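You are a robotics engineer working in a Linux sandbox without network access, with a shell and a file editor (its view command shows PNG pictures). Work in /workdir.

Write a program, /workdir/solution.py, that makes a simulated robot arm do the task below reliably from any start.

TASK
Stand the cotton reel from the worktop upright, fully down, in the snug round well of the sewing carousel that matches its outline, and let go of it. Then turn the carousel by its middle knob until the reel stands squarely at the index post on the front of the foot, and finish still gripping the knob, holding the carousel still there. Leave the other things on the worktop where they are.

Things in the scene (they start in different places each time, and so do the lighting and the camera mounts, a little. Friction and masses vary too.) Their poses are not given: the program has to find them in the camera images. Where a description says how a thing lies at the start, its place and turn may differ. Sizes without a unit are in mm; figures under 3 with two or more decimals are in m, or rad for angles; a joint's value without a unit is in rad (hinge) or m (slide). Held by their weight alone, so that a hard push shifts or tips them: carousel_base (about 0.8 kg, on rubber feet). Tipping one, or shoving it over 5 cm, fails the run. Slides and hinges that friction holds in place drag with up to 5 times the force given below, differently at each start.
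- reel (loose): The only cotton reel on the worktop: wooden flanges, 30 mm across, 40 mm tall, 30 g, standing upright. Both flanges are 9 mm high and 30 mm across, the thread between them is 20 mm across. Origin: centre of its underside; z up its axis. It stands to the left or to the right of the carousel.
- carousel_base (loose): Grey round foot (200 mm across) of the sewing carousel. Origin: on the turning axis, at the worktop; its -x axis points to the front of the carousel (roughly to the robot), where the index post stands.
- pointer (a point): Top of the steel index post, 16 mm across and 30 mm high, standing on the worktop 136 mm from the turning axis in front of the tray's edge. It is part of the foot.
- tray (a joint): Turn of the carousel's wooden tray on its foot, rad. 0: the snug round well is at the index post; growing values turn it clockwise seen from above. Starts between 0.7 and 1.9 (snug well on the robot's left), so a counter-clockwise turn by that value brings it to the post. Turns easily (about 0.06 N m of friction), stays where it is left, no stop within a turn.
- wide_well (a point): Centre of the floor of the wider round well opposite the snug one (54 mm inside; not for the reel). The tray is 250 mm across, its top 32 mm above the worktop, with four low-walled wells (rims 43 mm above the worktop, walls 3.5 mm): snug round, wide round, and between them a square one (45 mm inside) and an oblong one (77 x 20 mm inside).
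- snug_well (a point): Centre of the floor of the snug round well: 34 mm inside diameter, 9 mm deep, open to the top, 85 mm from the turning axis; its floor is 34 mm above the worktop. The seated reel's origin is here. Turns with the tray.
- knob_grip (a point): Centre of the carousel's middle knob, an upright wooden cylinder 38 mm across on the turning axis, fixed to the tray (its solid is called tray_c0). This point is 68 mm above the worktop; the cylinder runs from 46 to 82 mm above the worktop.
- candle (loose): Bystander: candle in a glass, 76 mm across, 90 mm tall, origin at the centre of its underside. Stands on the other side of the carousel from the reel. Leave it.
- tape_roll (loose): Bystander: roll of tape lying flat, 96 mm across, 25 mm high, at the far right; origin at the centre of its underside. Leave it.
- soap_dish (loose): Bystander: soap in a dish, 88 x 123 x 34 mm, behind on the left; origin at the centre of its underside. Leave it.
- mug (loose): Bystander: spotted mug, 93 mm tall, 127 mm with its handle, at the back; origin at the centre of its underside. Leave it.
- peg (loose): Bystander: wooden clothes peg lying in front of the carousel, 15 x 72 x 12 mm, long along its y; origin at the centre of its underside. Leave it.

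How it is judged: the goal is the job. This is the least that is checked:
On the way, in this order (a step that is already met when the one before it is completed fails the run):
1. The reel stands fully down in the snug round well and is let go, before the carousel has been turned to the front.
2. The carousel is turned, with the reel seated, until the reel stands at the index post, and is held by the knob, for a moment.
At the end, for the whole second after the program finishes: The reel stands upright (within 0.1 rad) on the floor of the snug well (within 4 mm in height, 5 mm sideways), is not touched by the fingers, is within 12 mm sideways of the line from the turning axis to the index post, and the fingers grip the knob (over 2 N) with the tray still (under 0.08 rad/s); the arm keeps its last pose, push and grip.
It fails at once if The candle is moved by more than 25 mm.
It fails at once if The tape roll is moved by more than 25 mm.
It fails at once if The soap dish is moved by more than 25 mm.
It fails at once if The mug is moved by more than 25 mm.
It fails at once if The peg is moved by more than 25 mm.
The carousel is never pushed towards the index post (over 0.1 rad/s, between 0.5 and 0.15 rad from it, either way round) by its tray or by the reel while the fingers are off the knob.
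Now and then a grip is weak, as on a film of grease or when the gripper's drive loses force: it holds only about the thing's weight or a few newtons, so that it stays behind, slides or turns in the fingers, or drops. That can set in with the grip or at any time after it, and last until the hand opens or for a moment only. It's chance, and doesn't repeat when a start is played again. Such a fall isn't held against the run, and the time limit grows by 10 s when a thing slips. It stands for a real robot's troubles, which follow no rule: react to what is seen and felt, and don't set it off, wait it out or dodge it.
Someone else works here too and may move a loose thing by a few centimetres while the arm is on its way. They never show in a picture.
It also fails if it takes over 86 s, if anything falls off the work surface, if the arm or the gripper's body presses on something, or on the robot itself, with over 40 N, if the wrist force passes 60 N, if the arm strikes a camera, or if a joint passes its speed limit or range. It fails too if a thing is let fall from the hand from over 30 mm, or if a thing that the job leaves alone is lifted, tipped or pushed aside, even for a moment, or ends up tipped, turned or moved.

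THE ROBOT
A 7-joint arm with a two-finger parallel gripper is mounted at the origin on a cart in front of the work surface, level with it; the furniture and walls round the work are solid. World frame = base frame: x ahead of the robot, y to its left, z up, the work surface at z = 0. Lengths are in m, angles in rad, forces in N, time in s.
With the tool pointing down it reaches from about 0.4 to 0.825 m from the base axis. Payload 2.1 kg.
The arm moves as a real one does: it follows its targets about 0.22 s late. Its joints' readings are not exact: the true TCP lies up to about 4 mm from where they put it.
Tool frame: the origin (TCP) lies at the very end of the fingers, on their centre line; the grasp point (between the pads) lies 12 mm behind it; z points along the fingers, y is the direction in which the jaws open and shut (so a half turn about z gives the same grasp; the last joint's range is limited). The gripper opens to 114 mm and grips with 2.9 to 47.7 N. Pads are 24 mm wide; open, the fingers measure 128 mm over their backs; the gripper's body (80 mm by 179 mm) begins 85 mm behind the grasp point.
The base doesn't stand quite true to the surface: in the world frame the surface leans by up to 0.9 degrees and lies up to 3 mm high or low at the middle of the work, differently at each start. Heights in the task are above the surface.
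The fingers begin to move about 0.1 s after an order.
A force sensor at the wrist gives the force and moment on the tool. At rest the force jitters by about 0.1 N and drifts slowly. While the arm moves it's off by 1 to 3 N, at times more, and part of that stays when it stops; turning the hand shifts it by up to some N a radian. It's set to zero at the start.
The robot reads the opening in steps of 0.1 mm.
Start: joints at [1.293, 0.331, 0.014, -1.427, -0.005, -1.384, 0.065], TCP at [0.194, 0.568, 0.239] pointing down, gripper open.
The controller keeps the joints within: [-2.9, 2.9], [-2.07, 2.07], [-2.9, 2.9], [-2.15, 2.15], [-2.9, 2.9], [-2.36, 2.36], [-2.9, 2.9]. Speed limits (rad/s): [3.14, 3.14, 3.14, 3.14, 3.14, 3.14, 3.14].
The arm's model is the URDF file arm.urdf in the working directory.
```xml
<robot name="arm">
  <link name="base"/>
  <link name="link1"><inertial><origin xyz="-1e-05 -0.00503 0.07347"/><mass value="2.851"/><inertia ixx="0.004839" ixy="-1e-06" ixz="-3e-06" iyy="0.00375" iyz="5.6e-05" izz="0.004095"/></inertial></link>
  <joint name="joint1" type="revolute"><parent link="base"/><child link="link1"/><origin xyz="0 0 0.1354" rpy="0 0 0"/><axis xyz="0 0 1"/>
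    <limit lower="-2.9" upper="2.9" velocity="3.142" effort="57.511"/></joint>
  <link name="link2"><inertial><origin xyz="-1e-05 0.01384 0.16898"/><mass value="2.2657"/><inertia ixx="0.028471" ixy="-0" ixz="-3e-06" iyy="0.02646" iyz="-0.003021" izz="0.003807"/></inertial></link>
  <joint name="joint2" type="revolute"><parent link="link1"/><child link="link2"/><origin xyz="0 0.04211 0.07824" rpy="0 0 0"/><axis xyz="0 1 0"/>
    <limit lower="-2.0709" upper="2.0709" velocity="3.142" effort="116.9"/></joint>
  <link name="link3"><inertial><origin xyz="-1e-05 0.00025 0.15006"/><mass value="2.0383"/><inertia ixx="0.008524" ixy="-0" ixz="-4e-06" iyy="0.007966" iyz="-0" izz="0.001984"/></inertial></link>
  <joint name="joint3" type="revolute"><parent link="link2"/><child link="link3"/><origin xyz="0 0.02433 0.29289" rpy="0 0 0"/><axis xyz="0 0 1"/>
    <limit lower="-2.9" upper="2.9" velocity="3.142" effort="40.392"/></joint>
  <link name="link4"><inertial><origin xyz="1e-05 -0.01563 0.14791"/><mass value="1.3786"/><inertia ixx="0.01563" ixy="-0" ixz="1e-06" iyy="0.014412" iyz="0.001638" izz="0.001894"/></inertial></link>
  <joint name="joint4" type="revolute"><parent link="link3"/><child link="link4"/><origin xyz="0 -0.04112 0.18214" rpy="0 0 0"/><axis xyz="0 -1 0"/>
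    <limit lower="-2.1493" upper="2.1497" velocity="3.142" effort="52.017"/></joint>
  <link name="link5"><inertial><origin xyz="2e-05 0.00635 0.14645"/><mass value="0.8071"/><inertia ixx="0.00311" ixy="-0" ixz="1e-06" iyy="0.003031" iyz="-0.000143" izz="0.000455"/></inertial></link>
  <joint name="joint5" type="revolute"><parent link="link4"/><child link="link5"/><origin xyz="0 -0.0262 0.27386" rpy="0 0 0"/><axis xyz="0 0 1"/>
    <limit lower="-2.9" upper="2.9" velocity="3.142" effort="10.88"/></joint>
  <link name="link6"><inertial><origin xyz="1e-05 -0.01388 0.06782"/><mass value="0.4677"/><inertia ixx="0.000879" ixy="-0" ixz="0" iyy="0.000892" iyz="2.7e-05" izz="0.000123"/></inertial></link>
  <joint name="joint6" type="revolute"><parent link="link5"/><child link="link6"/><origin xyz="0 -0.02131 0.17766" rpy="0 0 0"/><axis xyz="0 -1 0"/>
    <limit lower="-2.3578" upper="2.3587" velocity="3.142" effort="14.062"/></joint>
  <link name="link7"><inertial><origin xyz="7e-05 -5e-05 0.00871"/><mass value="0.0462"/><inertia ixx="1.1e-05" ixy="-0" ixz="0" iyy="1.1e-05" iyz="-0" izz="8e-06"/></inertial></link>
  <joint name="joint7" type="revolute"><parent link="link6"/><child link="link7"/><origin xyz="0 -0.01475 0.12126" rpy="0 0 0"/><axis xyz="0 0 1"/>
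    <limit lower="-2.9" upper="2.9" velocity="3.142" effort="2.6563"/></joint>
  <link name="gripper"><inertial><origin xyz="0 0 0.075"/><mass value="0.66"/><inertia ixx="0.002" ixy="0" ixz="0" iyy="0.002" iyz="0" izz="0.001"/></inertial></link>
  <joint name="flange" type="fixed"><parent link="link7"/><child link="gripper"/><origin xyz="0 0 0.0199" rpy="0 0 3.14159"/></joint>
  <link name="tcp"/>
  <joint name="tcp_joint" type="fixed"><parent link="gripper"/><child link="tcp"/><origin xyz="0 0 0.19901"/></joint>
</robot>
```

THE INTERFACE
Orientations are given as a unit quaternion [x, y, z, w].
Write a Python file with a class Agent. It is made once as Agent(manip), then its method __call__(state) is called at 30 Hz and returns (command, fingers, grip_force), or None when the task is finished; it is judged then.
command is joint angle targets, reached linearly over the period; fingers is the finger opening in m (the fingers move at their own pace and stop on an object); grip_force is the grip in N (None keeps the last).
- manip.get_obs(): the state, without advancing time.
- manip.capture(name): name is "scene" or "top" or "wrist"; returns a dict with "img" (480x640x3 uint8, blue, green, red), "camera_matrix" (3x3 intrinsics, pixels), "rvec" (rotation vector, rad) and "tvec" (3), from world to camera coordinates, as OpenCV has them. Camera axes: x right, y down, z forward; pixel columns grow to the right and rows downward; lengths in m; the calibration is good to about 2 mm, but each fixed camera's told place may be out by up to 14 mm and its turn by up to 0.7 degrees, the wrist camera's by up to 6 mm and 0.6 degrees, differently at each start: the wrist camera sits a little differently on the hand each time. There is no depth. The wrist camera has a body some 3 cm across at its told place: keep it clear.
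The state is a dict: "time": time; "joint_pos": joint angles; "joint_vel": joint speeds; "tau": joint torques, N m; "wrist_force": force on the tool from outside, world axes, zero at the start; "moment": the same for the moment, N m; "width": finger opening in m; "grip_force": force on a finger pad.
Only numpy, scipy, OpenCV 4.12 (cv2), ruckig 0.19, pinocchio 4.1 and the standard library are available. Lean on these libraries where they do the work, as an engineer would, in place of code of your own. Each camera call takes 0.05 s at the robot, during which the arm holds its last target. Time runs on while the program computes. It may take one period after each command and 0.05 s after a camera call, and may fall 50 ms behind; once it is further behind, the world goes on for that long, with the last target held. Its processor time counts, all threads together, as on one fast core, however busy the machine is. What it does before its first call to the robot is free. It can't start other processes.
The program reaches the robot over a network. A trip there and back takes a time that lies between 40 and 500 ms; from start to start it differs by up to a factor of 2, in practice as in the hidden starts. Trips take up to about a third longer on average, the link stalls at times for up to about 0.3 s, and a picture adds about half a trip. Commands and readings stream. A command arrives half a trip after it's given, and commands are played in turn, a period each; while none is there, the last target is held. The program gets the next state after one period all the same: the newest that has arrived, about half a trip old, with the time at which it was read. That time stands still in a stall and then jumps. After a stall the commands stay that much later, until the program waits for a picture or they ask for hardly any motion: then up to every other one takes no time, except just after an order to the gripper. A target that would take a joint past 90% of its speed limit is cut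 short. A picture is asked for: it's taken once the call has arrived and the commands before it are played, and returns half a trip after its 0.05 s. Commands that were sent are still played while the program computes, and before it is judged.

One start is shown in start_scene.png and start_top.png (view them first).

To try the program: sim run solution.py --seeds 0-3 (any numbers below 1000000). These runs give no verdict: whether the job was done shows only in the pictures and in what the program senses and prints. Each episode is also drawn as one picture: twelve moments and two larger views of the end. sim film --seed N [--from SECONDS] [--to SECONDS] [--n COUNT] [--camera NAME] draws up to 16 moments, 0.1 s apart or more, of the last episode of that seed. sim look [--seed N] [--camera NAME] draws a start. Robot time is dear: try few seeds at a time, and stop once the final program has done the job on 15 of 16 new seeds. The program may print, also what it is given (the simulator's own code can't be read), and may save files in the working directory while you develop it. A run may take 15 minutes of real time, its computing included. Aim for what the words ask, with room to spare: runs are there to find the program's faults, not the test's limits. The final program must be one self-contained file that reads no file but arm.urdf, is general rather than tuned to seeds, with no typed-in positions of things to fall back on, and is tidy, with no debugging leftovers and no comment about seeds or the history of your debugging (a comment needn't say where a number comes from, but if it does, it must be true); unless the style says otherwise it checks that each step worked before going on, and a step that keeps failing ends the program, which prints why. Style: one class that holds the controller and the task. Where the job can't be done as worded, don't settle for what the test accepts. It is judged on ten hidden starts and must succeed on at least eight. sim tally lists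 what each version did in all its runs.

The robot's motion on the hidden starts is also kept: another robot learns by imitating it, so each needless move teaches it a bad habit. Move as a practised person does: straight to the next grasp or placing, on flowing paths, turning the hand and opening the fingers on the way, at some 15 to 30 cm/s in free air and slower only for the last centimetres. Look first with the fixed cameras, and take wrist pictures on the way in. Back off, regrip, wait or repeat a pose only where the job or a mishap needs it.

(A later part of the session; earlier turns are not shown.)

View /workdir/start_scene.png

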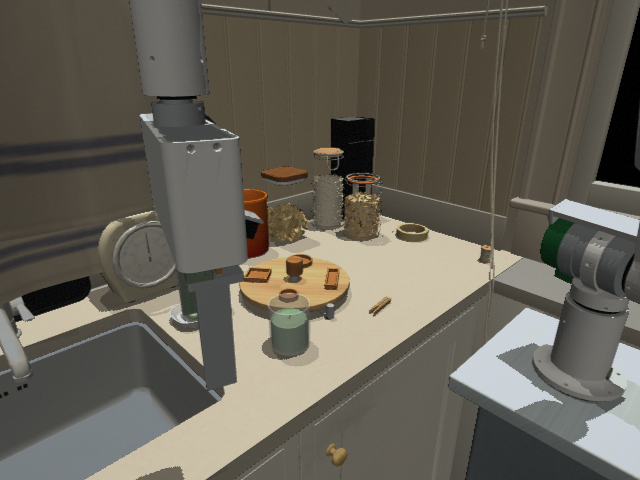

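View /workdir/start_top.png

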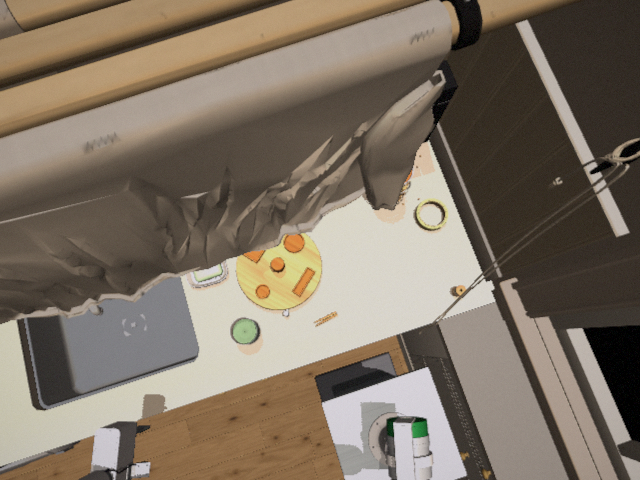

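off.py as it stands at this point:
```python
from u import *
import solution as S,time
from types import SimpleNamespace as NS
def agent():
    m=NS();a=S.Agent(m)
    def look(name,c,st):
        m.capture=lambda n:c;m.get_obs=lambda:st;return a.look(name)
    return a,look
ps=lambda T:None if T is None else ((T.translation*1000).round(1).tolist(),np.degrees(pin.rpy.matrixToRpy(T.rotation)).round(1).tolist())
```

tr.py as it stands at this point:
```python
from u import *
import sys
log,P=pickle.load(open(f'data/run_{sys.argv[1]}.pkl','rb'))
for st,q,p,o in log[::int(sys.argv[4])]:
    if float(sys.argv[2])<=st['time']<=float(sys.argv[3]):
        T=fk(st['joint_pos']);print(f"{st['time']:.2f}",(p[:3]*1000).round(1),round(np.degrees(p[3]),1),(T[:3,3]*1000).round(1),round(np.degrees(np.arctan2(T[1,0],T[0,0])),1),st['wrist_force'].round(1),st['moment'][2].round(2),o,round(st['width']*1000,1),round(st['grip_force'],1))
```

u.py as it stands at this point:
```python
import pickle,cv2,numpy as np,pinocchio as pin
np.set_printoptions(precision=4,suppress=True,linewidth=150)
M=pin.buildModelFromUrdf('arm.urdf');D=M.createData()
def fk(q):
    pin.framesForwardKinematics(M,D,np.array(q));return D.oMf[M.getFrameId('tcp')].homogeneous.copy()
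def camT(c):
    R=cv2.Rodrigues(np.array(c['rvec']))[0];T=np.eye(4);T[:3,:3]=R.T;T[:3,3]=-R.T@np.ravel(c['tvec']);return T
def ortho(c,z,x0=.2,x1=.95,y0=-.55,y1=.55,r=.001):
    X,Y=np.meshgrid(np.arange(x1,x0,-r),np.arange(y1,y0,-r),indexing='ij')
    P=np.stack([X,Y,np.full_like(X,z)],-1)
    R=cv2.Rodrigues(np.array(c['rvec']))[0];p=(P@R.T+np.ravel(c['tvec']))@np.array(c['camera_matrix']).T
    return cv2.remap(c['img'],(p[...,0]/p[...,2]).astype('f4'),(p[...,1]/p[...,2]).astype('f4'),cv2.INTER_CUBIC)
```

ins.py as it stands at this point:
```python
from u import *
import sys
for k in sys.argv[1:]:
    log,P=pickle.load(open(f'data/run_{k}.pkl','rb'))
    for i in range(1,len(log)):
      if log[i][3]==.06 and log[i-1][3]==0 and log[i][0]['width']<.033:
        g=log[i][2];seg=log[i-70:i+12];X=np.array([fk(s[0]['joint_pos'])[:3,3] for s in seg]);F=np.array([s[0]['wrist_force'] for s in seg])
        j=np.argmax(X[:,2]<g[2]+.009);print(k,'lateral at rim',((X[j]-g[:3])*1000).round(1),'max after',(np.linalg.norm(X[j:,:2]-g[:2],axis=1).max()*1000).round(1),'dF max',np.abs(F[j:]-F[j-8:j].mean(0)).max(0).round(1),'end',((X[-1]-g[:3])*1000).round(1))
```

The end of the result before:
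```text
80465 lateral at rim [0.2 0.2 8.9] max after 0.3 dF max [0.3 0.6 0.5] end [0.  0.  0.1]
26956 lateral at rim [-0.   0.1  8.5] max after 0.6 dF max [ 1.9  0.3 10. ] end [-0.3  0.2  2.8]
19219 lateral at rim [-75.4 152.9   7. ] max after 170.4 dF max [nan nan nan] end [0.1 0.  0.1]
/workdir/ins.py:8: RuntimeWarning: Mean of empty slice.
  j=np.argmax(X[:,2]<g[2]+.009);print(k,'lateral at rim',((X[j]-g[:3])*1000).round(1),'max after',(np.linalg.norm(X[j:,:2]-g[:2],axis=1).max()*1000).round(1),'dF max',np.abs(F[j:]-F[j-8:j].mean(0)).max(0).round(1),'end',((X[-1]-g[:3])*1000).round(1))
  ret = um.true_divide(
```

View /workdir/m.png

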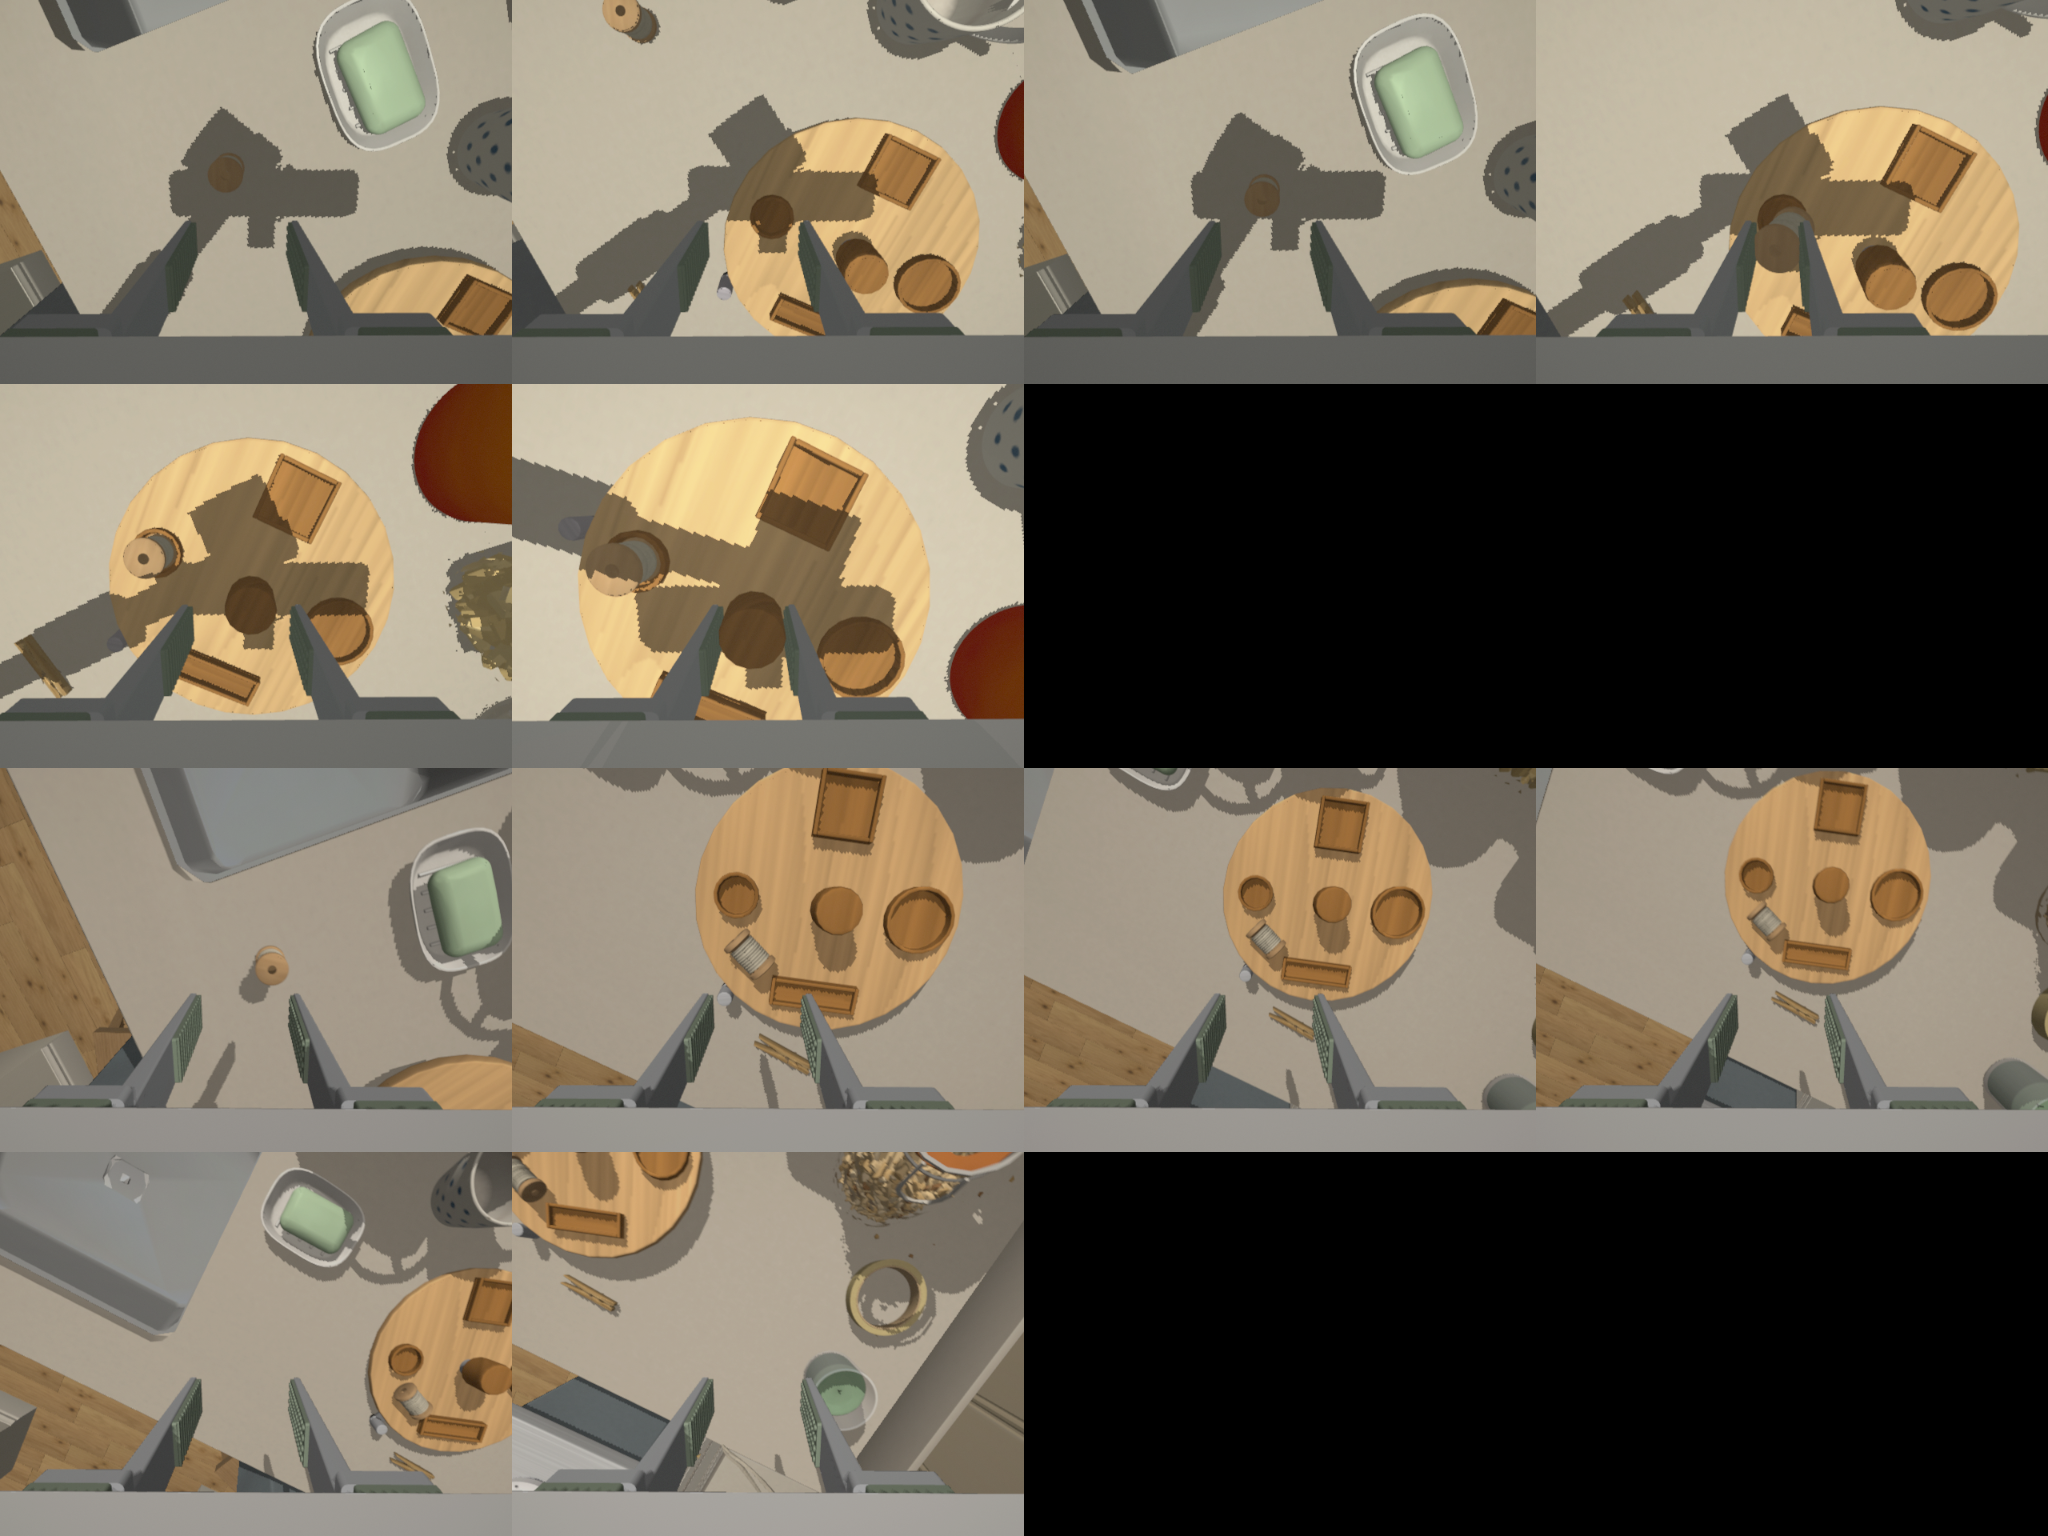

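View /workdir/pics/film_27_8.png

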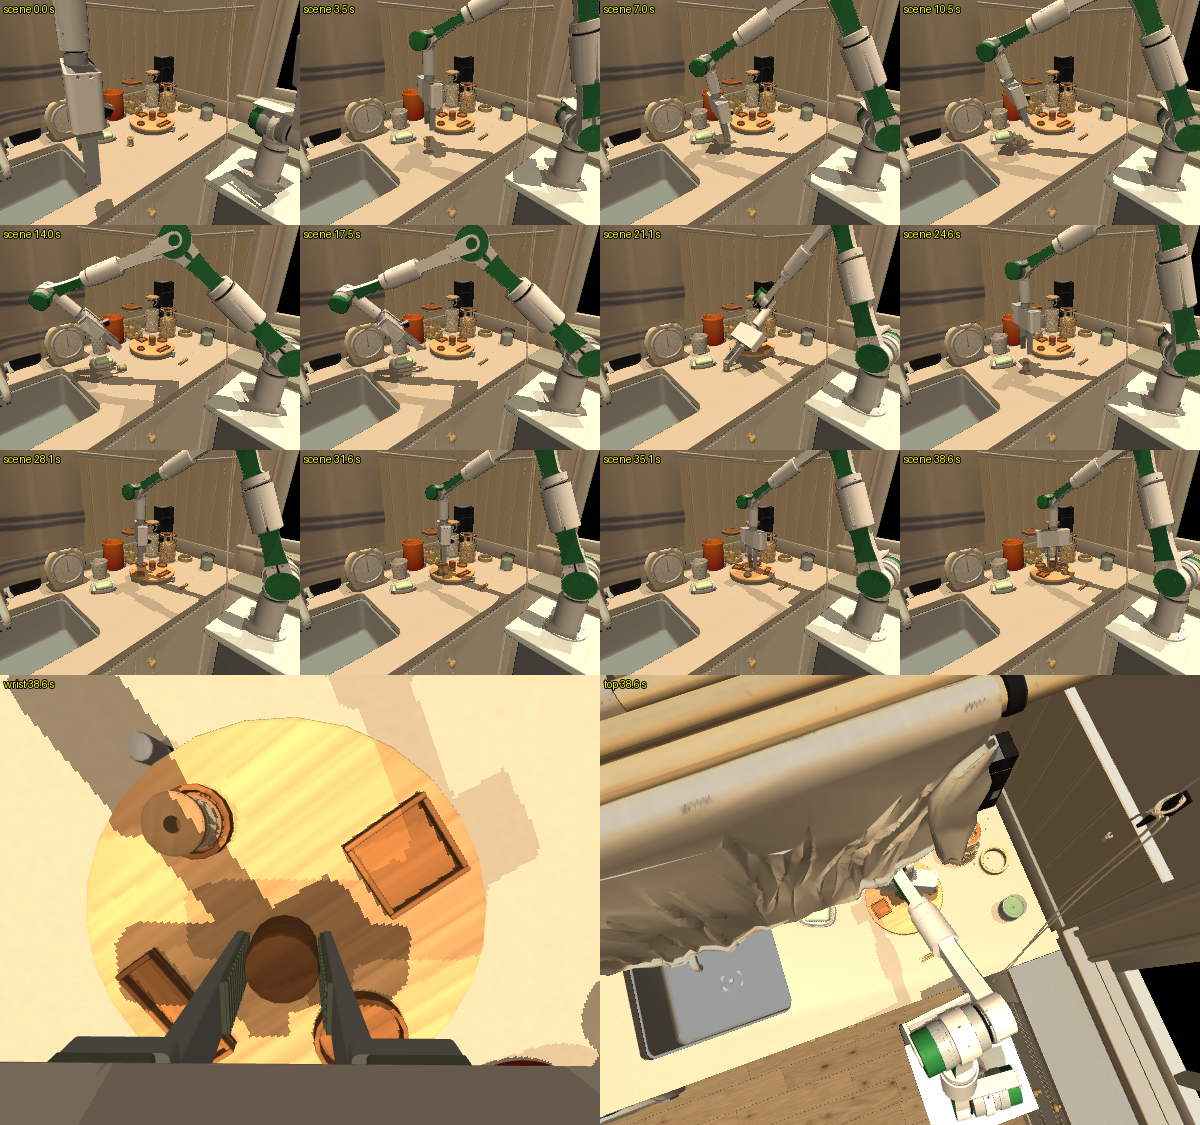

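```bash
cd /workdir; cat > dbg.py <<'E'
from off import *
def draw(a,v,im,f,outline,size=130):
    U=a.project(v,a.apply(f.pose,outline(f.pose.actInv(v.camera.translation))[0]));o=np.clip(U.mean(0).astype(int)-size//2,0,[640-size,480-size]);c=(slice(o[1],o[1]+size),slice(o[0],o[0]+size));k=520/size
    w=cv2.resize(cv2.applyColorMap(np.clip(v.wood[c]*150+20,0,255).astype('u1'),cv2.COLORMAP_TURBO),(520,520))
    for u in U-o: cv2.circle(w,tuple(int(round((x+.5)*k-.5)) for x in u),2,(0,0,0),-1)
    return np.vstack([cv2.resize((255*(im[c]/255)**.7).astype('u1'),(520,520)),w])
def replay(k,n):
    log,P=pickle.load(open(f'data/run_{k}.pkl','rb'));a,look=agent();v=look(*P[0][:3]);a.tray=a.find_tray(v,a.floor_plan(v,.038));a.post=a.find_post(v)
    for p in P[1:n+1]: v=look(*p[:3])
    fits=[];al=a.align
    def al2(*x,**k):
        r=al(*x,**k);fits.append((r,x[1]));return r
    a.align=al2;return a,v,P[n][1]['img'],fits
E
python3 -c "
from dbg import *
O=[]
a,v,im,fits=replay(26956,5);print(ps(a.find_held_reel(v,pin.SE3(np.diag([1.,-1,-1]),np.array([0,0,.021])))))
print([int(f.good.sum()) for f,_ in fits]);f=max(fits,key=lambda f:f[0].good.sum());O.append(draw(a,v,im,*f));O.append(draw(a,v,im,*fits[0]))
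a,v,im,fits=replay(10916,3);a.update_carousel(v);fits.clear();a.find_fallen_reel(v)
for f,_ in fits:print(f.good.sum(),ps(f.pose))
for f in sorted(fits,key=lambda f:-f[0].good.sum())[:2]:O.append(draw(a,v,im,*f,90))
a,v,im,fits=replay(10916,2);r=a.find_reel(v,np.array([.42,.35,0]));print(((a.clutter(v,r)-r.translation[:2])*1000).round()[::3].tolist())
a,v,im,fits=replay(19219,3);a.update_carousel(v);fits.clear();a.find_fallen_reel(v);O.append(draw(a,v,im,*max(fits,key=lambda f:f[0].good.sum()),90))
cv2.imwrite('m.png',np.hstack(O))
"; python3 tr.py 26956 10.5 13.6 4
```

View /workdir/m.png

```text
([-0.7, -0.7, 23.5], [179.9, -0.4, 0.0])
[20, 10, 10, 15, 11, 15, 18, 20, 19, 18, 15, 19, 21, 19, 16, 18, 9, 19, 7, 26, 2]
12 ([463.3, 135.0, 28.5], [-0.1, -0.2, 0.0])
23 ([478.3, 130.0, 46.0], [-0.0, 0.0, -15.2])
7 ([478.2, 132.0, 42.1], [-0.0, -0.0, 35.1])
28 ([476.4, 133.0, 41.3], [-0.0, 0.0, 71.4])
28 ([476.5, 133.0, 41.5], [-0.0, 0.0, 71.8])
11 ([477.1, 129.1, 42.7], [0.0, 0.0, 141.0])
26 ([479.1, 129.7, 45.4], [0.0, -0.0, 162.9])
[]
10.99 [471.5 313.2  94.9] 71.2 [471.5 311.8  96.1] 71.2 [ 0.1 -0.1 -0.3] -0.01 0.056 56.0 0.0
11.08 [471.3 313.5  85.9] 71.2 [471.7 312.1  95.9] 71.1 [ 0.1  0.  -0.4] -0.0 0.056 56.0 0.0
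11.24 [470.9 313.8  68.1] 71.2 [472.3 311.7  95.8] 71.1 [-0.2 -0.  -0.2] 0.01 0.056 56.0 0.0
11.38 [470.8 313.9  52.6] 71.2 [472.2 312.   95.7] 71.1 [-0.1  0.  -0.2] -0.02 0.056 56.0 0.0
11.53 [470.8 313.9  43.8] 71.2 [472.3 313.2  95.1] 71.2 [-0.2 -0.1 -0.1] 0.02 0.056 56.0 0.0
11.67 [470.8 313.9  35.8] 71.2 [473.4 315.7  89.3] 71.3 [ 0.3 -0.2  0. ] 0.01 0.056 56.0 0.0
11.78 [470.8 313.9  27.8] 71.2 [472.1 315.8  77.6] 71.4 [-0.3 -0.3 -0.3] -0.0 0.056 56.0 0.0
11.93 [470.8 313.9  19.9] 71.2 [471.  314.8  59.5] 71.3 [ 0.7  0.1 -0.3] 0.01 0.056 56.0 0.0
12.07 [470.8 313.9  16.1] 71.2 [470.9 314.3  47.9] 71.3 [ 0.1 -0.5 -0.5] -0.0 0.056 56.0 0.0
12.19 [470.8 313.9  16. ] 71.2 [470.9 314.2  40.1] 71.3 [-0.1 -0.3  0.1] -0.0 0.0 56.0 0.0
12.34 [470.8 313.9  16. ] 71.2 [470.9 314.1  30.8] 71.3 [-0.1 -0.4 -0.1] -0.01 0.0 56.0 0.0
12.42 [470.8 313.9  16. ] 71.2 [470.9 314.   26.3] 71.2 [ 0.2  0.  -0.4] -0.01 0.0 56.0 0.0
12.58 [470.8 313.9  16. ] 71.2 [470.7 313.9  19. ] 71.2 [ 0.1  0.  -0.6] 0.01 0.0 56.0 0.0
12.72 [470.8 313.9  16. ] 71.2 [470.8 313.9  17. ] 71.2 [ 0.  -0.  -0.2] -0.01 0.0 42.4 0.0
12.86 [470.8 313.9  16.3] 71.2 [470.9 314.   16.5] 71.2 [-0.2 -0.1  0.5] 0.0 0.0 27.4 12.0
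12.99 [470.8 313.9  22.5] 71.2 [470.9 314.   16.5] 71.2 [-0.2 -0.2  0.6] 0.0 0.0 27.4 12.0
13.13 [470.8 313.9  40.9] 71.2 [470.9 314.   16.5] 71.2 [-0.1 -0.2  1.9] -0.0 0.0 27.4 12.0
13.28 [470.8 313.9  71.4] 71.2 [470.9 313.9  16.4] 71.2 [-0.5 -0.2  2.2] 0.0 0.0 27.4 12.0
13.41 [473.  306.3 107. ] 71.2 [470.9 313.9  16.4] 71.2 [-0.1 -0.2  1.9] -0.01 0.0 27.4 12.0
13.52 [482.  275.9 124.4] 71.2 [468.  312.   17.6] 71.2 [-0.2 -0.5 -1.3] -0.01 0.0 27.4 12.0
```

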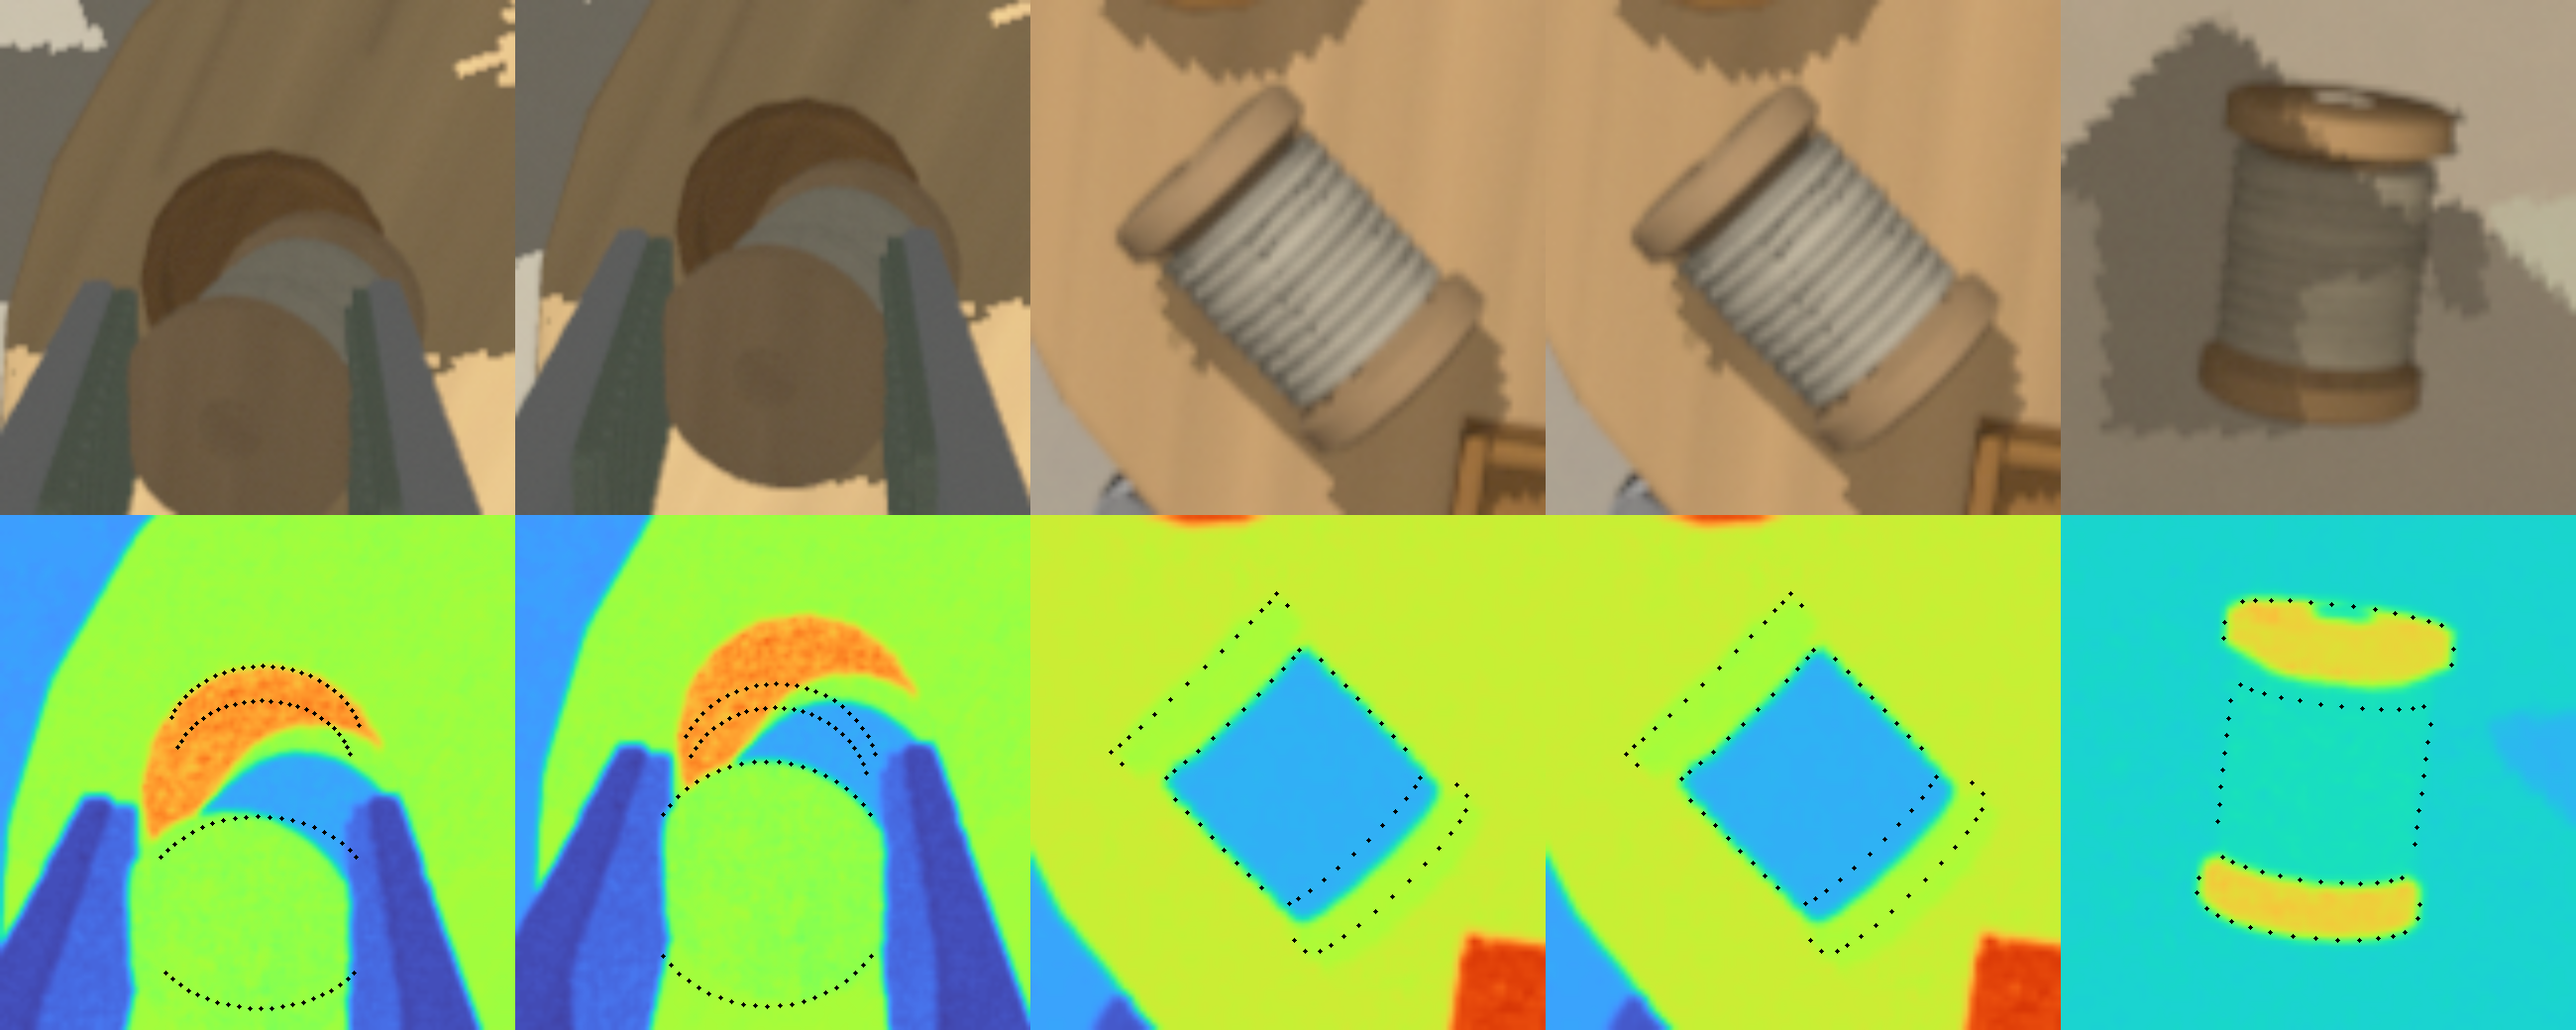

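```bash
cd /workdir; sim film --seed 3 --from 12.8 --to 17.3 --n 16 --camera wrist; python3 tr.py 26956 13.5 17.8 3
```

View /workdir/pics/part_2_3.png

```text
picture: /workdir/pics/part_2_3.png
13.57 [487.2 258.  125. ] 71.2 [466.5 310.8  21.7] 71.3 [-0.4 -0.6 -2.1] 0.02 0.0 26.1 12.6
13.70 [495.1 231.2 125. ] 71.2 [468.6 312.2  40.1] 71.2 [-0.6 -0.3 -0.9] -0.01 0.0 26.1 12.7
13.80 [503.  204.3 125. ] 71.2 [470.1 313.2  61.1] 71.3 [-0.6 -0.5 -0.2] -0.0 0.0 26.1 12.7
13.90 [510.9 177.5 125. ] 71.2 [470.3 311.8  84.4] 71.7 [-0.4  0.2 -0.5] 0.01 0.0 26.1 12.7
13.95 [518.8 150.6 124.5] 71.2 [471.7 307.9  95.1] 71.8 [-0.6  1.   0.1] 0.01 0.0 26.1 12.7
14.10 [525.8 126.9 116.5] 71.2 [481.1 279.4 115.3] 71.8 [-1.2  0.5 -0.3] -0.01 0.0 26.1 12.7
14.21 [529.3 115.2 100.6] 71.2 [491.3 254.1 122.2] 71.9 [-0.5 -0.1 -0.1] 0.02 0.0 26.1 12.7
14.28 [530.  112.8  87.5] 71.2 [497.2 234.6 123.9] 72.0 [ 0.5  0.4 -0.3] -0.01 0.0 26.1 12.7
14.41 [530.  112.7  81.1] 71.2 [507.3 201.4 125. ] 72.0 [ 0.2 -0.  -0.3] -0.02 0.0 26.1 12.7
14.51 [530.  112.7  79.9] 71.2 [515.1 174.7 124.6] 72.0 [-0.3  0.6 -0.6] -0.01 0.0 26.1 12.7
15.44 [530.  112.8  79.9] 71.2 [530.2 112.6  80.1] 71.2 [-0.  -0.3 -0.5] -0.02 0.0 26.1 12.7
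15.53 [530.5 113.2  78.3] 71.2 [530.1 112.6  80. ] 71.2 [ 0.1 -0.1 -0.4] -0.0 0.0 26.1 12.7
15.63 [530.6 113.3  75.3] 71.2 [530.1 112.5  80. ] 71.2 [ 0.1 -0.1 -0.3] 0.0 0.0 26.1 12.7
15.75 [530.6 113.3  72.3] 71.2 [530.1 112.5  80. ] 71.2 [ 0.2 -0.1 -0.4] 0.0 0.0 26.1 12.7
15.84 [530.6 113.3  69.3] 71.2 [530.  112.6  79.9] 71.3 [ 0.1 -0.2 -0.4] -0.01 0.0 26.1 12.7
15.93 [530.6 113.3  66.3] 71.2 [530.1 113.   79.5] 71.3 [ 0.  -0.3 -0.2] -0.0 0.0 26.1 12.7
16.01 [530.6 113.3  63.3] 71.2 [530.2 113.4  78.6] 71.3 [ 0.1 -0.1 -0.5] 0.0 0.0 26.1 12.7
16.12 [530.6 113.3  60.3] 71.2 [530.5 113.4  76.7] 71.3 [-0.  -0.3 -0.5] -0.01 0.0 26.1 12.7
16.25 [530.6 113.3  57.4] 71.2 [530.6 113.2  73.4] 71.3 [ 0.1 -0.1 -0. ] -0.02 0.0 26.1 12.7
16.32 [530.6 113.3  56.1] 71.2 [530.6 113.2  71.5] 71.2 [ 0.  -0.2 -0.3] 0.0 0.0 26.1 12.7
16.45 [530.6 113.3  56.1] 71.2 [530.6 113.2  67.5] 71.2 [-0.1 -0.  -0.4] -0.01 0.0 26.1 12.7
16.55 [530.6 113.3  56.1] 71.2 [530.6 113.3  64.6] 71.2 [ 0.1 -0.1 -0.6] 0.01 0.0 26.1 12.7
16.62 [530.6 113.3  56.1] 71.2 [530.6 113.3  62.6] 71.2 [-0.1  0.  -0.3] -0.01 0.0 26.1 12.7
16.73 [530.6 113.3  56.1] 71.2 [530.5 113.1  59.7] 71.3 [-0.1 -0.4  2.6] 0.0 0.0 26.1 12.9
16.84 [530.6 113.3  56.1] 71.2 [530.  113.1  59.2] 71.3 [-0.9  0.1  6.9] -0.0 0.0 26.1 13.0
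16.94 [530.6 113.3  56.1] 71.2 [530.  113.2  59. ] 71.3 [-1.9  0.   8.7] -0.01 0.0 26.1 13.1
17.02 [530.6 113.3  56.1] 71.2 [530.1 113.2  58.9] 71.2 [-1.8 -0.3  9.2] -0.01 0.0 26.1 13.0
17.14 [530.6 113.3  56.1] 71.2 [530.2 113.4  58.9] 71.0 [-1.8 -0.   9.2] 0.0 0.0 26.1 13.1
17.25 [530.6 113.3  56.1] 71.2 [530.3 113.4  58.9] 70.9 [-1.8 -0.2  9.5] 0.0 0.0 26.1 13.1
17.30 [530.6 113.3  56.1] 71.2 [530.3 113.5  58.9] 70.9 [-1.7 -0.2  9.6] -0.01 0.0 26.1 13.1
17.44 [530.6 113.3  56.1] 71.2 [530.3 113.4  58.9] 70.9 [-1.8 -0.2  9.6] 0.0 0.06 26.1 13.1
17.55 [530.6 113.3  56.1] 71.2 [530.3 113.4  58.9] 70.9 [-1.8 -0.3  9.5] -0.0 0.06 26.1 13.1
17.64 [530.6 113.3  56.1] 71.2 [530.3 113.5  58.9] 70.9 [-1.7 -0.1  9.5] 0.01 0.06 26.1 13.1
17.73 [530.6 113.3  56.1] 71.2 [530.3 113.5  58.9] 70.9 [-1.7 -0.3  9.5] -0.0 0.06 26.1 13.1
17.80 [530.6 113.3  56.1] 71.2 [530.3 113.4  58.9] 70.9 [-1.8 -0.2  9.6] 0.0 0.06 26.1 13.1
```

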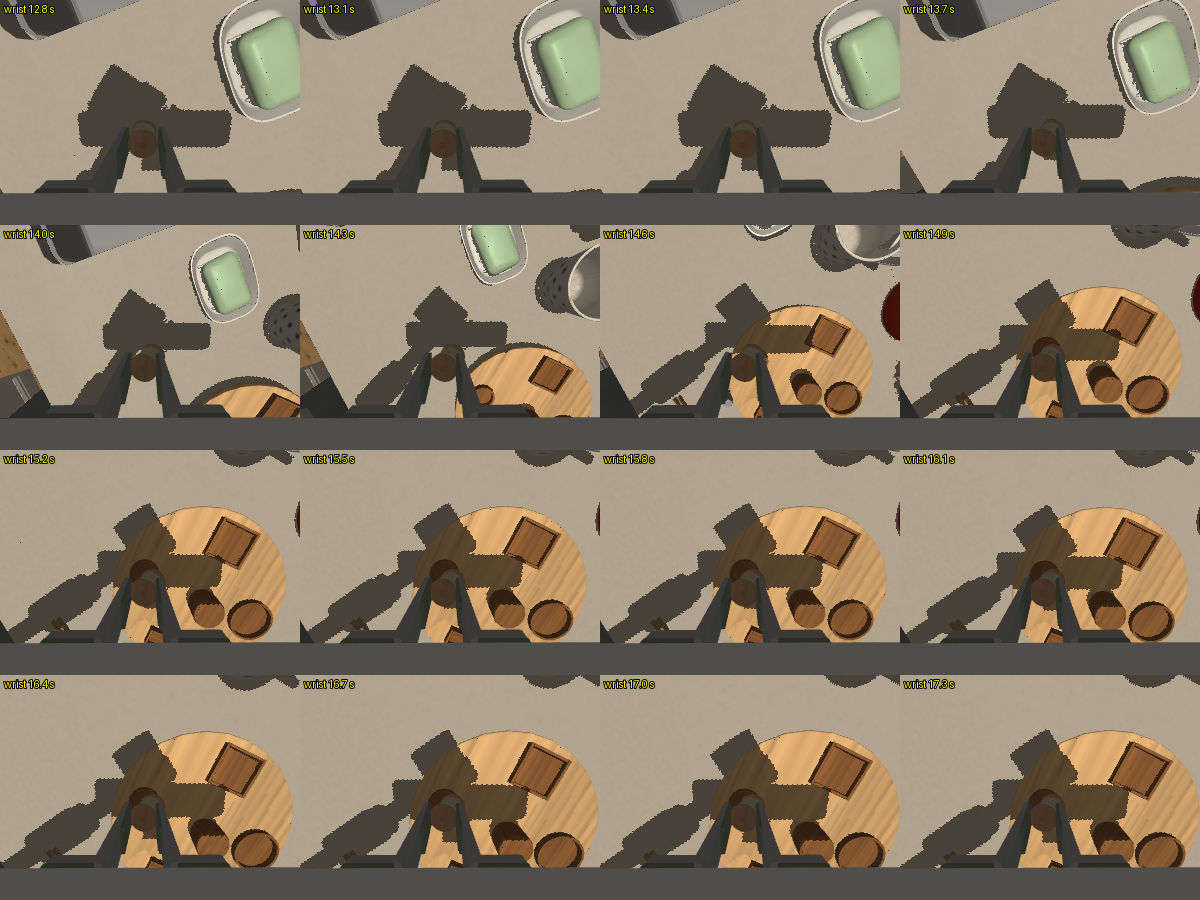

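```bash
cd /workdir; python3 -c "
from u import *
np.set_printoptions(precision=1)
for k,t0 in((26956,12.8),(53626,4.85)):
  log,P=pickle.load(open(f'data/run_{k}.pkl','rb'));L=[l for l in log if t0<=l[0]['time']<t0+1.05];q0=L[0][1];p0=fk(q0)[:3,3]
  for st,q,p,o in L: print(round(st['time'],2),(q-q0)[[0,1,3,5]]*1000,(st['joint_pos']-q0)[[0,1,3,5]]*1000,(fk(st['joint_pos'])[:3,3]-p0)*1000,st['tau'][[1,3]],st['wrist_force'],round(st['width']*1000,1))
"
```

```text
12.81 [0. 0. 0. 0.] [-0.1 -0.7  0.4 -0.9] [0.1 0.  0.5] [-16.4   6.2] [-0.1 -0.1 -0.1] 31.5
12.84 [ 0.1 -0.   0.1 -0.1] [-0.  -0.6  0.4 -0.8] [0.1 0.  0.5] [-16.3   6.1] [-0.1 -0.2  0.9] 27.6
12.86 [ 0.3 -0.3  0.2 -0.5] [-0.  -0.6  0.4 -0.8] [0.1 0.1 0.5] [-16.   6.] [-0.2 -0.1  0.5] 27.4
12.89 [ 0.4 -1.   0.7 -1.7] [-0.  -0.6  0.4 -0.8] [0.1 0.  0.5] [-15.8   6. ] [-0.1 -0.4  0.7] 27.4
12.93 [ 0.5 -2.5  1.5 -4. ] [-0.  -0.6  0.4 -0.8] [0.1 0.  0.5] [-15.7   6. ] [-0.  -0.1  0.7] 27.4
12.97 [ 0.7 -5.   2.8 -7.8] [-0.  -0.6  0.4 -0.8] [0.1 0.1 0.5] [-15.6   5.9] [-0.3 -0.2  0.6] 27.4
12.99 [  0.8  -8.5   4.7 -13.2] [-0.  -0.6  0.4 -0.8] [0.1 0.  0.5] [-15.5   5.9] [-0.2 -0.2  0.6] 27.4
12.99 [  1.  -12.9   7.2 -20.2] [-0.  -0.6  0.4 -0.8] [0.1 0.  0.5] [-15.5   5.9] [-0.2 -0.2  0.6] 27.4
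13.06 [  1.2 -18.4  10.4 -28.7] [-0.  -0.5  0.4 -0.8] [0.1 0.  0.4] [-15.6   5.8] [-0.2 -0.2  1.3] 27.4
13.1 [  1.3 -24.7  14.2 -38.9] [-0.  -0.5  0.5 -0.9] [0.1 0.  0.4] [-15.5   5.7] [-0.2 -0.2  1.7] 27.4
13.13 [  1.5 -32.   18.7 -50.7] [-0.  -0.5  0.5 -0.9] [0.1 0.  0.4] [-15.4   5.7] [-0.1 -0.2  1.9] 27.4
13.17 [  1.6 -40.1  24.1 -64.1] [-0.  -0.4  0.5 -0.8] [0.1 0.  0.4] [-15.3   5.6] [-0.3 -0.   2. ] 27.4
13.2 [  1.7 -48.9  30.3 -79.2] [-0.  -0.4  0.5 -0.9] [0.1 0.  0.4] [-15.3   5.6] [-0.2 -0.   2.1] 27.4
13.24 [  1.8 -58.5  37.4 -95.8] [-0.  -0.4  0.5 -0.8] [0.1 0.  0.4] [-15.2   5.6] [-0.3  0.   2.2] 27.4
13.28 [   1.9  -68.4   45.3 -113.8] [ 0.  -0.4  0.5 -0.8] [0.1 0.  0.4] [-15.4   5.6] [-0.5 -0.2  2.2] 27.4
13.31 [   1.7  -78.6   53.9 -132.5] [ 0.1 -0.4  0.5 -0.8] [0.1 0.  0.4] [-16.1   5.7] [-0.3  0.1  2.2] 27.4
13.34 [   0.3  -89.1   62.3 -151.4] [ 0.2 -0.4  0.5 -0.8] [0.1 0.  0.4] [-17.    5.9] [-0.2 -0.   2.1] 27.4
13.38 [  -3.   -99.7   70.  -169.6] [ 0.3 -0.4  0.5 -0.8] [0.1 0.  0.4] [-18.5   6.2] [-0.1  0.   2.1] 27.4
13.41 [  -8.4 -110.1   76.1 -186.1] [ 0.4 -0.4  0.5 -0.8] [0.1 0.  0.4] [-21.3   6.7] [-0.1 -0.2  1.9] 27.4
13.44 [ -16.3 -119.7   79.9 -199.6] [ 0.5 -0.4  0.6 -1.2] [ 0.  -0.1  0.4] [-24.8   7.6] [0.7 0.4 1.1] 27.4
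13.47 [ -26.2 -128.1   81.1 -209.2] [ 0.5 -0.6  0.4 -3.2] [-0.6 -0.5  0.5] [-26.7   8.5] [ 1.1  0.3 -0.6] 27.4
13.48 [ -37.5 -134.7   80.  -214.8] [ 0.5 -1.   0.2 -5.8] [-1.4 -1.   0.6] [-27.7   9.3] [ 0.3 -0.2 -1. ] 27.4
13.52 [ -49.4 -139.8   77.3 -217.2] [  0.6  -2.6   0.2 -11.8] [-2.8 -2.   1.5] [-28.2  10.8] [-0.2 -0.5 -1.3] 27.4
13.54 [ -61.6 -143.5   73.4 -217.1] [  0.7  -4.7   0.6 -16.5] [-3.6 -2.5  2.9] [-27.8  11.3] [-0.8 -0.1 -1.9] 27.0
13.57 [ -74.1 -146.4   69.2 -215.8] [  0.9  -8.4   2.4 -24.7] [-4.3 -3.1  5.7] [-27.8  11.3] [-0.4 -0.6 -2.1] 26.1
13.61 [ -86.7 -149.    65.4 -214.7] [  1.  -13.3   5.3 -33. ] [-4.4 -3.3  9.4] [-27.5  11.2] [-0.4 -0.6 -2. ] 26.1
13.67 [ -99.5 -151.3   62.  -213.7] [  1.2 -24.1  12.6 -48.1] [-3.3 -2.5 18.2] [-26.9  11. ] [-0.3 -0.6 -1. ] 26.1
13.7 [-112.4 -153.4   59.  -212.8] [  1.3 -31.3  17.8 -56.8] [-2.2 -1.7 24.1] [-26.3  11. ] [-0.6 -0.3 -0.9] 26.1
13.72 [-125.6 -155.1   56.4 -212.1] [  1.4 -35.2  20.5 -61.1] [-1.5 -1.2 27.3] [-26.2  11. ] [-0.7 -0.5 -1. ] 26.1
13.75 [-138.9 -156.6   54.1 -211.4] [  1.4 -43.2  26.7 -72.9] [-0.7 -0.6 34.1] [-26.4  10.4] [ 0.  -0.6  0.2] 26.1
13.8 [-152.3 -157.7   52.3 -210.9] [  1.4 -56.3  36.2 -95.6] [-0.7 -0.7 45. ] [-25.6  11.1] [-0.6 -0.5 -0.2] 26.1
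13.83 [-165.9 -158.6   50.9 -210.4] [   1.3  -65.5   42.8 -111. ] [-0.6 -0.9 52.8] [-25.3  10.9] [ 0.5 -0.1 -0.5] 26.1
4.86 [0. 0. 0. 0.] [ 0.2 -0.5  0.4 -0.7] [0.1 0.  0.5] [-17.6   6.5] [-0.1  0.  -0.2] 32.6
4.89 [-0.2 -0.1 -0.  -0.1] [ 0.1 -0.4  0.3 -0.5] [0.1 0.  0.4] [-17.6   6.5] [0.  0.1 0.4] 28.3
4.91 [-0.5 -0.4  0.1 -0.5] [ 0.1 -0.4  0.4 -0.5] [0.1 0.  0.4] [-17.5   6.4] [0.1 0.  0.2] 27.9
4.94 [-0.7 -1.2  0.4 -1.6] [ 0.1 -0.4  0.4 -0.5] [0.1 0.  0.4] [-17.3   6.3] [-0.1  0.1  0.5] 27.8
5.0 [-0.9 -2.7  1.2 -3.8] [ 0.  -0.4  0.4 -0.6] [0.1 0.  0.4] [-17.2   6.3] [-0.2  0.1  0.7] 27.8
5.04 [-1.1 -5.   2.5 -7.5] [ 0.  -0.4  0.4 -0.6] [0.1 0.  0.4] [-17.2   6.2] [-0.3 -0.1  0.8] 27.8
5.08 [ -1.2  -8.3   4.3 -12.6] [ 0.  -0.4  0.4 -0.6] [0.1 0.  0.4] [-17.1   6.2] [-0.1 -0.   0.8] 27.8
5.1 [ -1.4 -12.5   6.8 -19.3] [ 0.  -0.4  0.4 -0.6] [0.1 0.  0.4] [-17.    6.2] [-0.1  0.   0.9] 27.8
5.13 [ -1.5 -17.5  10.  -27.5] [ 0.  -0.4  0.4 -0.6] [0.1 0.  0.4] [-17.    6.1] [-0.2 -0.   1.1] 27.8
5.17 [ -1.7 -23.5  13.8 -37.3] [ 0.  -0.3  0.4 -0.6] [0.1 0.  0.4] [-16.9   6.1] [-0.2 -0.1  1.2] 27.8
5.21 [ -1.8 -30.2  18.4 -48.6] [ 0.  -0.3  0.4 -0.6] [0.1 0.  0.4] [-16.9   6. ] [-0.1  0.   1.2] 27.8
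5.24 [ -1.9 -37.7  23.8 -61.5] [ 0.  -0.3  0.4 -0.6] [0.1 0.  0.4] [-16.8   6. ] [-0.2  0.   1.4] 27.8
5.27 [ -2.1 -45.9  30.1 -76. ] [-0.  -0.3  0.4 -0.6] [0.1 0.  0.4] [-16.9   5.9] [-0.1 -0.   1.4] 27.8
5.3 [ -2.3 -54.8  37.3 -92.1] [-0.1 -0.3  0.4 -0.7] [0.1 0.  0.4] [-17.1   5.9] [-0.1  0.1  1.3] 27.8
5.34 [  -2.6  -64.    45.4 -109.3] [-0.2 -0.3  0.5 -0.7] [0.1 0.  0.4] [-18.2   6.1] [-0.1 -0.   1.6] 27.8
5.38 [  -3.5  -73.1   54.3 -127.4] [-0.3 -0.3  0.5 -0.8] [0.1 0.  0.4] [-19.9   6.3] [-0.2  0.1  1.5] 27.8
5.41 [  -5.6  -81.8   63.9 -145.7] [-0.4 -0.3  0.5 -0.9] [0.1 0.  0.4] [-22.7   6.8] [-0.1  0.2  1.6] 27.8
5.44 [  -9.   -89.3   73.7 -163. ] [-0.6 -0.3  0.5 -1.2] [ 0.1 -0.   0.4] [-26.4   7.7] [0.3 0.5 1.2] 27.8
5.47 [ -14.2  -95.1   83.  -178.1] [-0.8 -0.6  0.3 -3.9] [-0.7 -0.6  0.4] [-28.6   8.9] [ 0.4  0.4 -0.6] 27.8
5.51 [ -20.9  -98.8   91.1 -190. ] [-1.  -1.7  0.2 -9.8] [-2.2 -1.7  1.1] [-30.   10.7] [-0.3 -0.3 -0.9] 27.8
5.53 [ -28.7 -100.3   97.7 -198.1] [ -1.   -3.5   0.3 -14.2] [-3.1 -2.4  2.1] [-29.4  11.7] [-0.1 -0.1 -1. ] 27.8
5.57 [ -37.1 -100.1  102.7 -203. ] [ -1.2  -6.7   1.4 -21.2] [-3.9 -3.1  4.5] [-29.7  11.8] [-0.5 -0.4 -0.9] 27.8
5.59 [ -45.9  -98.6  106.6 -205.4] [ -1.3  -9.8   3.2 -27.6] [-4.3 -3.4  7. ] [-29.5  11.7] [-0.8  0.3 -0.9] 27.8
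5.62 [ -55.   -96.2  109.7 -206.3] [ -1.5 -14.8   6.6 -36.9] [-4.4 -3.6 11.3] [-29.1  11.6] [-0.7 -0.  -0.9] 27.8
5.67 [ -64.3  -93.6  113.1 -207.1] [ -1.7 -22.3  12.1 -47.4] [-3.6 -3.  17.8] [-28.7  11.5] [ 0.5  0.  -0.4] 27.8
5.7 [ -73.8  -90.9  116.7 -208.1] [ -1.8 -29.2  17.3 -56.2] [-2.6 -2.2 23.8] [-27.8  11.4] [-0.1 -0.2 -0.4] 27.8
5.74 [ -83.4  -88.   120.5 -209.1] [ -2.1 -38.4  24.7 -67.4] [-1.1 -0.9 32.1] [-27.6  11.4] [ 0.2 -0.3 -0.1] 27.8
5.77 [ -93.3  -85.   124.6 -210.3] [ -2.4 -44.1  29.8 -76.5] [-0.4 -0.5 37.5] [-27.7  10.9] [ 0.9  0.1 -0.5] 27.8
5.8 [-103.3  -81.8  128.8 -211.5] [ -3.1 -52.   36.8 -91.7] [-0.2 -0.8 44.9] [-26.4  11.5] [ 0.   0.1 -0.3] 27.8
5.83 [-113.5  -78.5  133.4 -212.8] [  -4.4  -59.8   44.3 -106.8] [ 0.4 -1.2 52.5] [-26.   11.4] [ 0.1 -0.3 -0.6] 27.8
5.84 [-123.8  -75.   138.2 -214.2] [  -4.9  -61.7   46.2 -110.5] [ 0.7 -1.4 54.4] [-25.8  11.4] [ 0.2 -0.3 -0.7] 27.8
5.88 [-134.2  -71.4  143.2 -215.7] [  -7.   -69.    54.2 -124.9] [ 1.9 -2.1 61.9] [-25.   11.1] [-0.1 -0.1  0.3] 27.8
```

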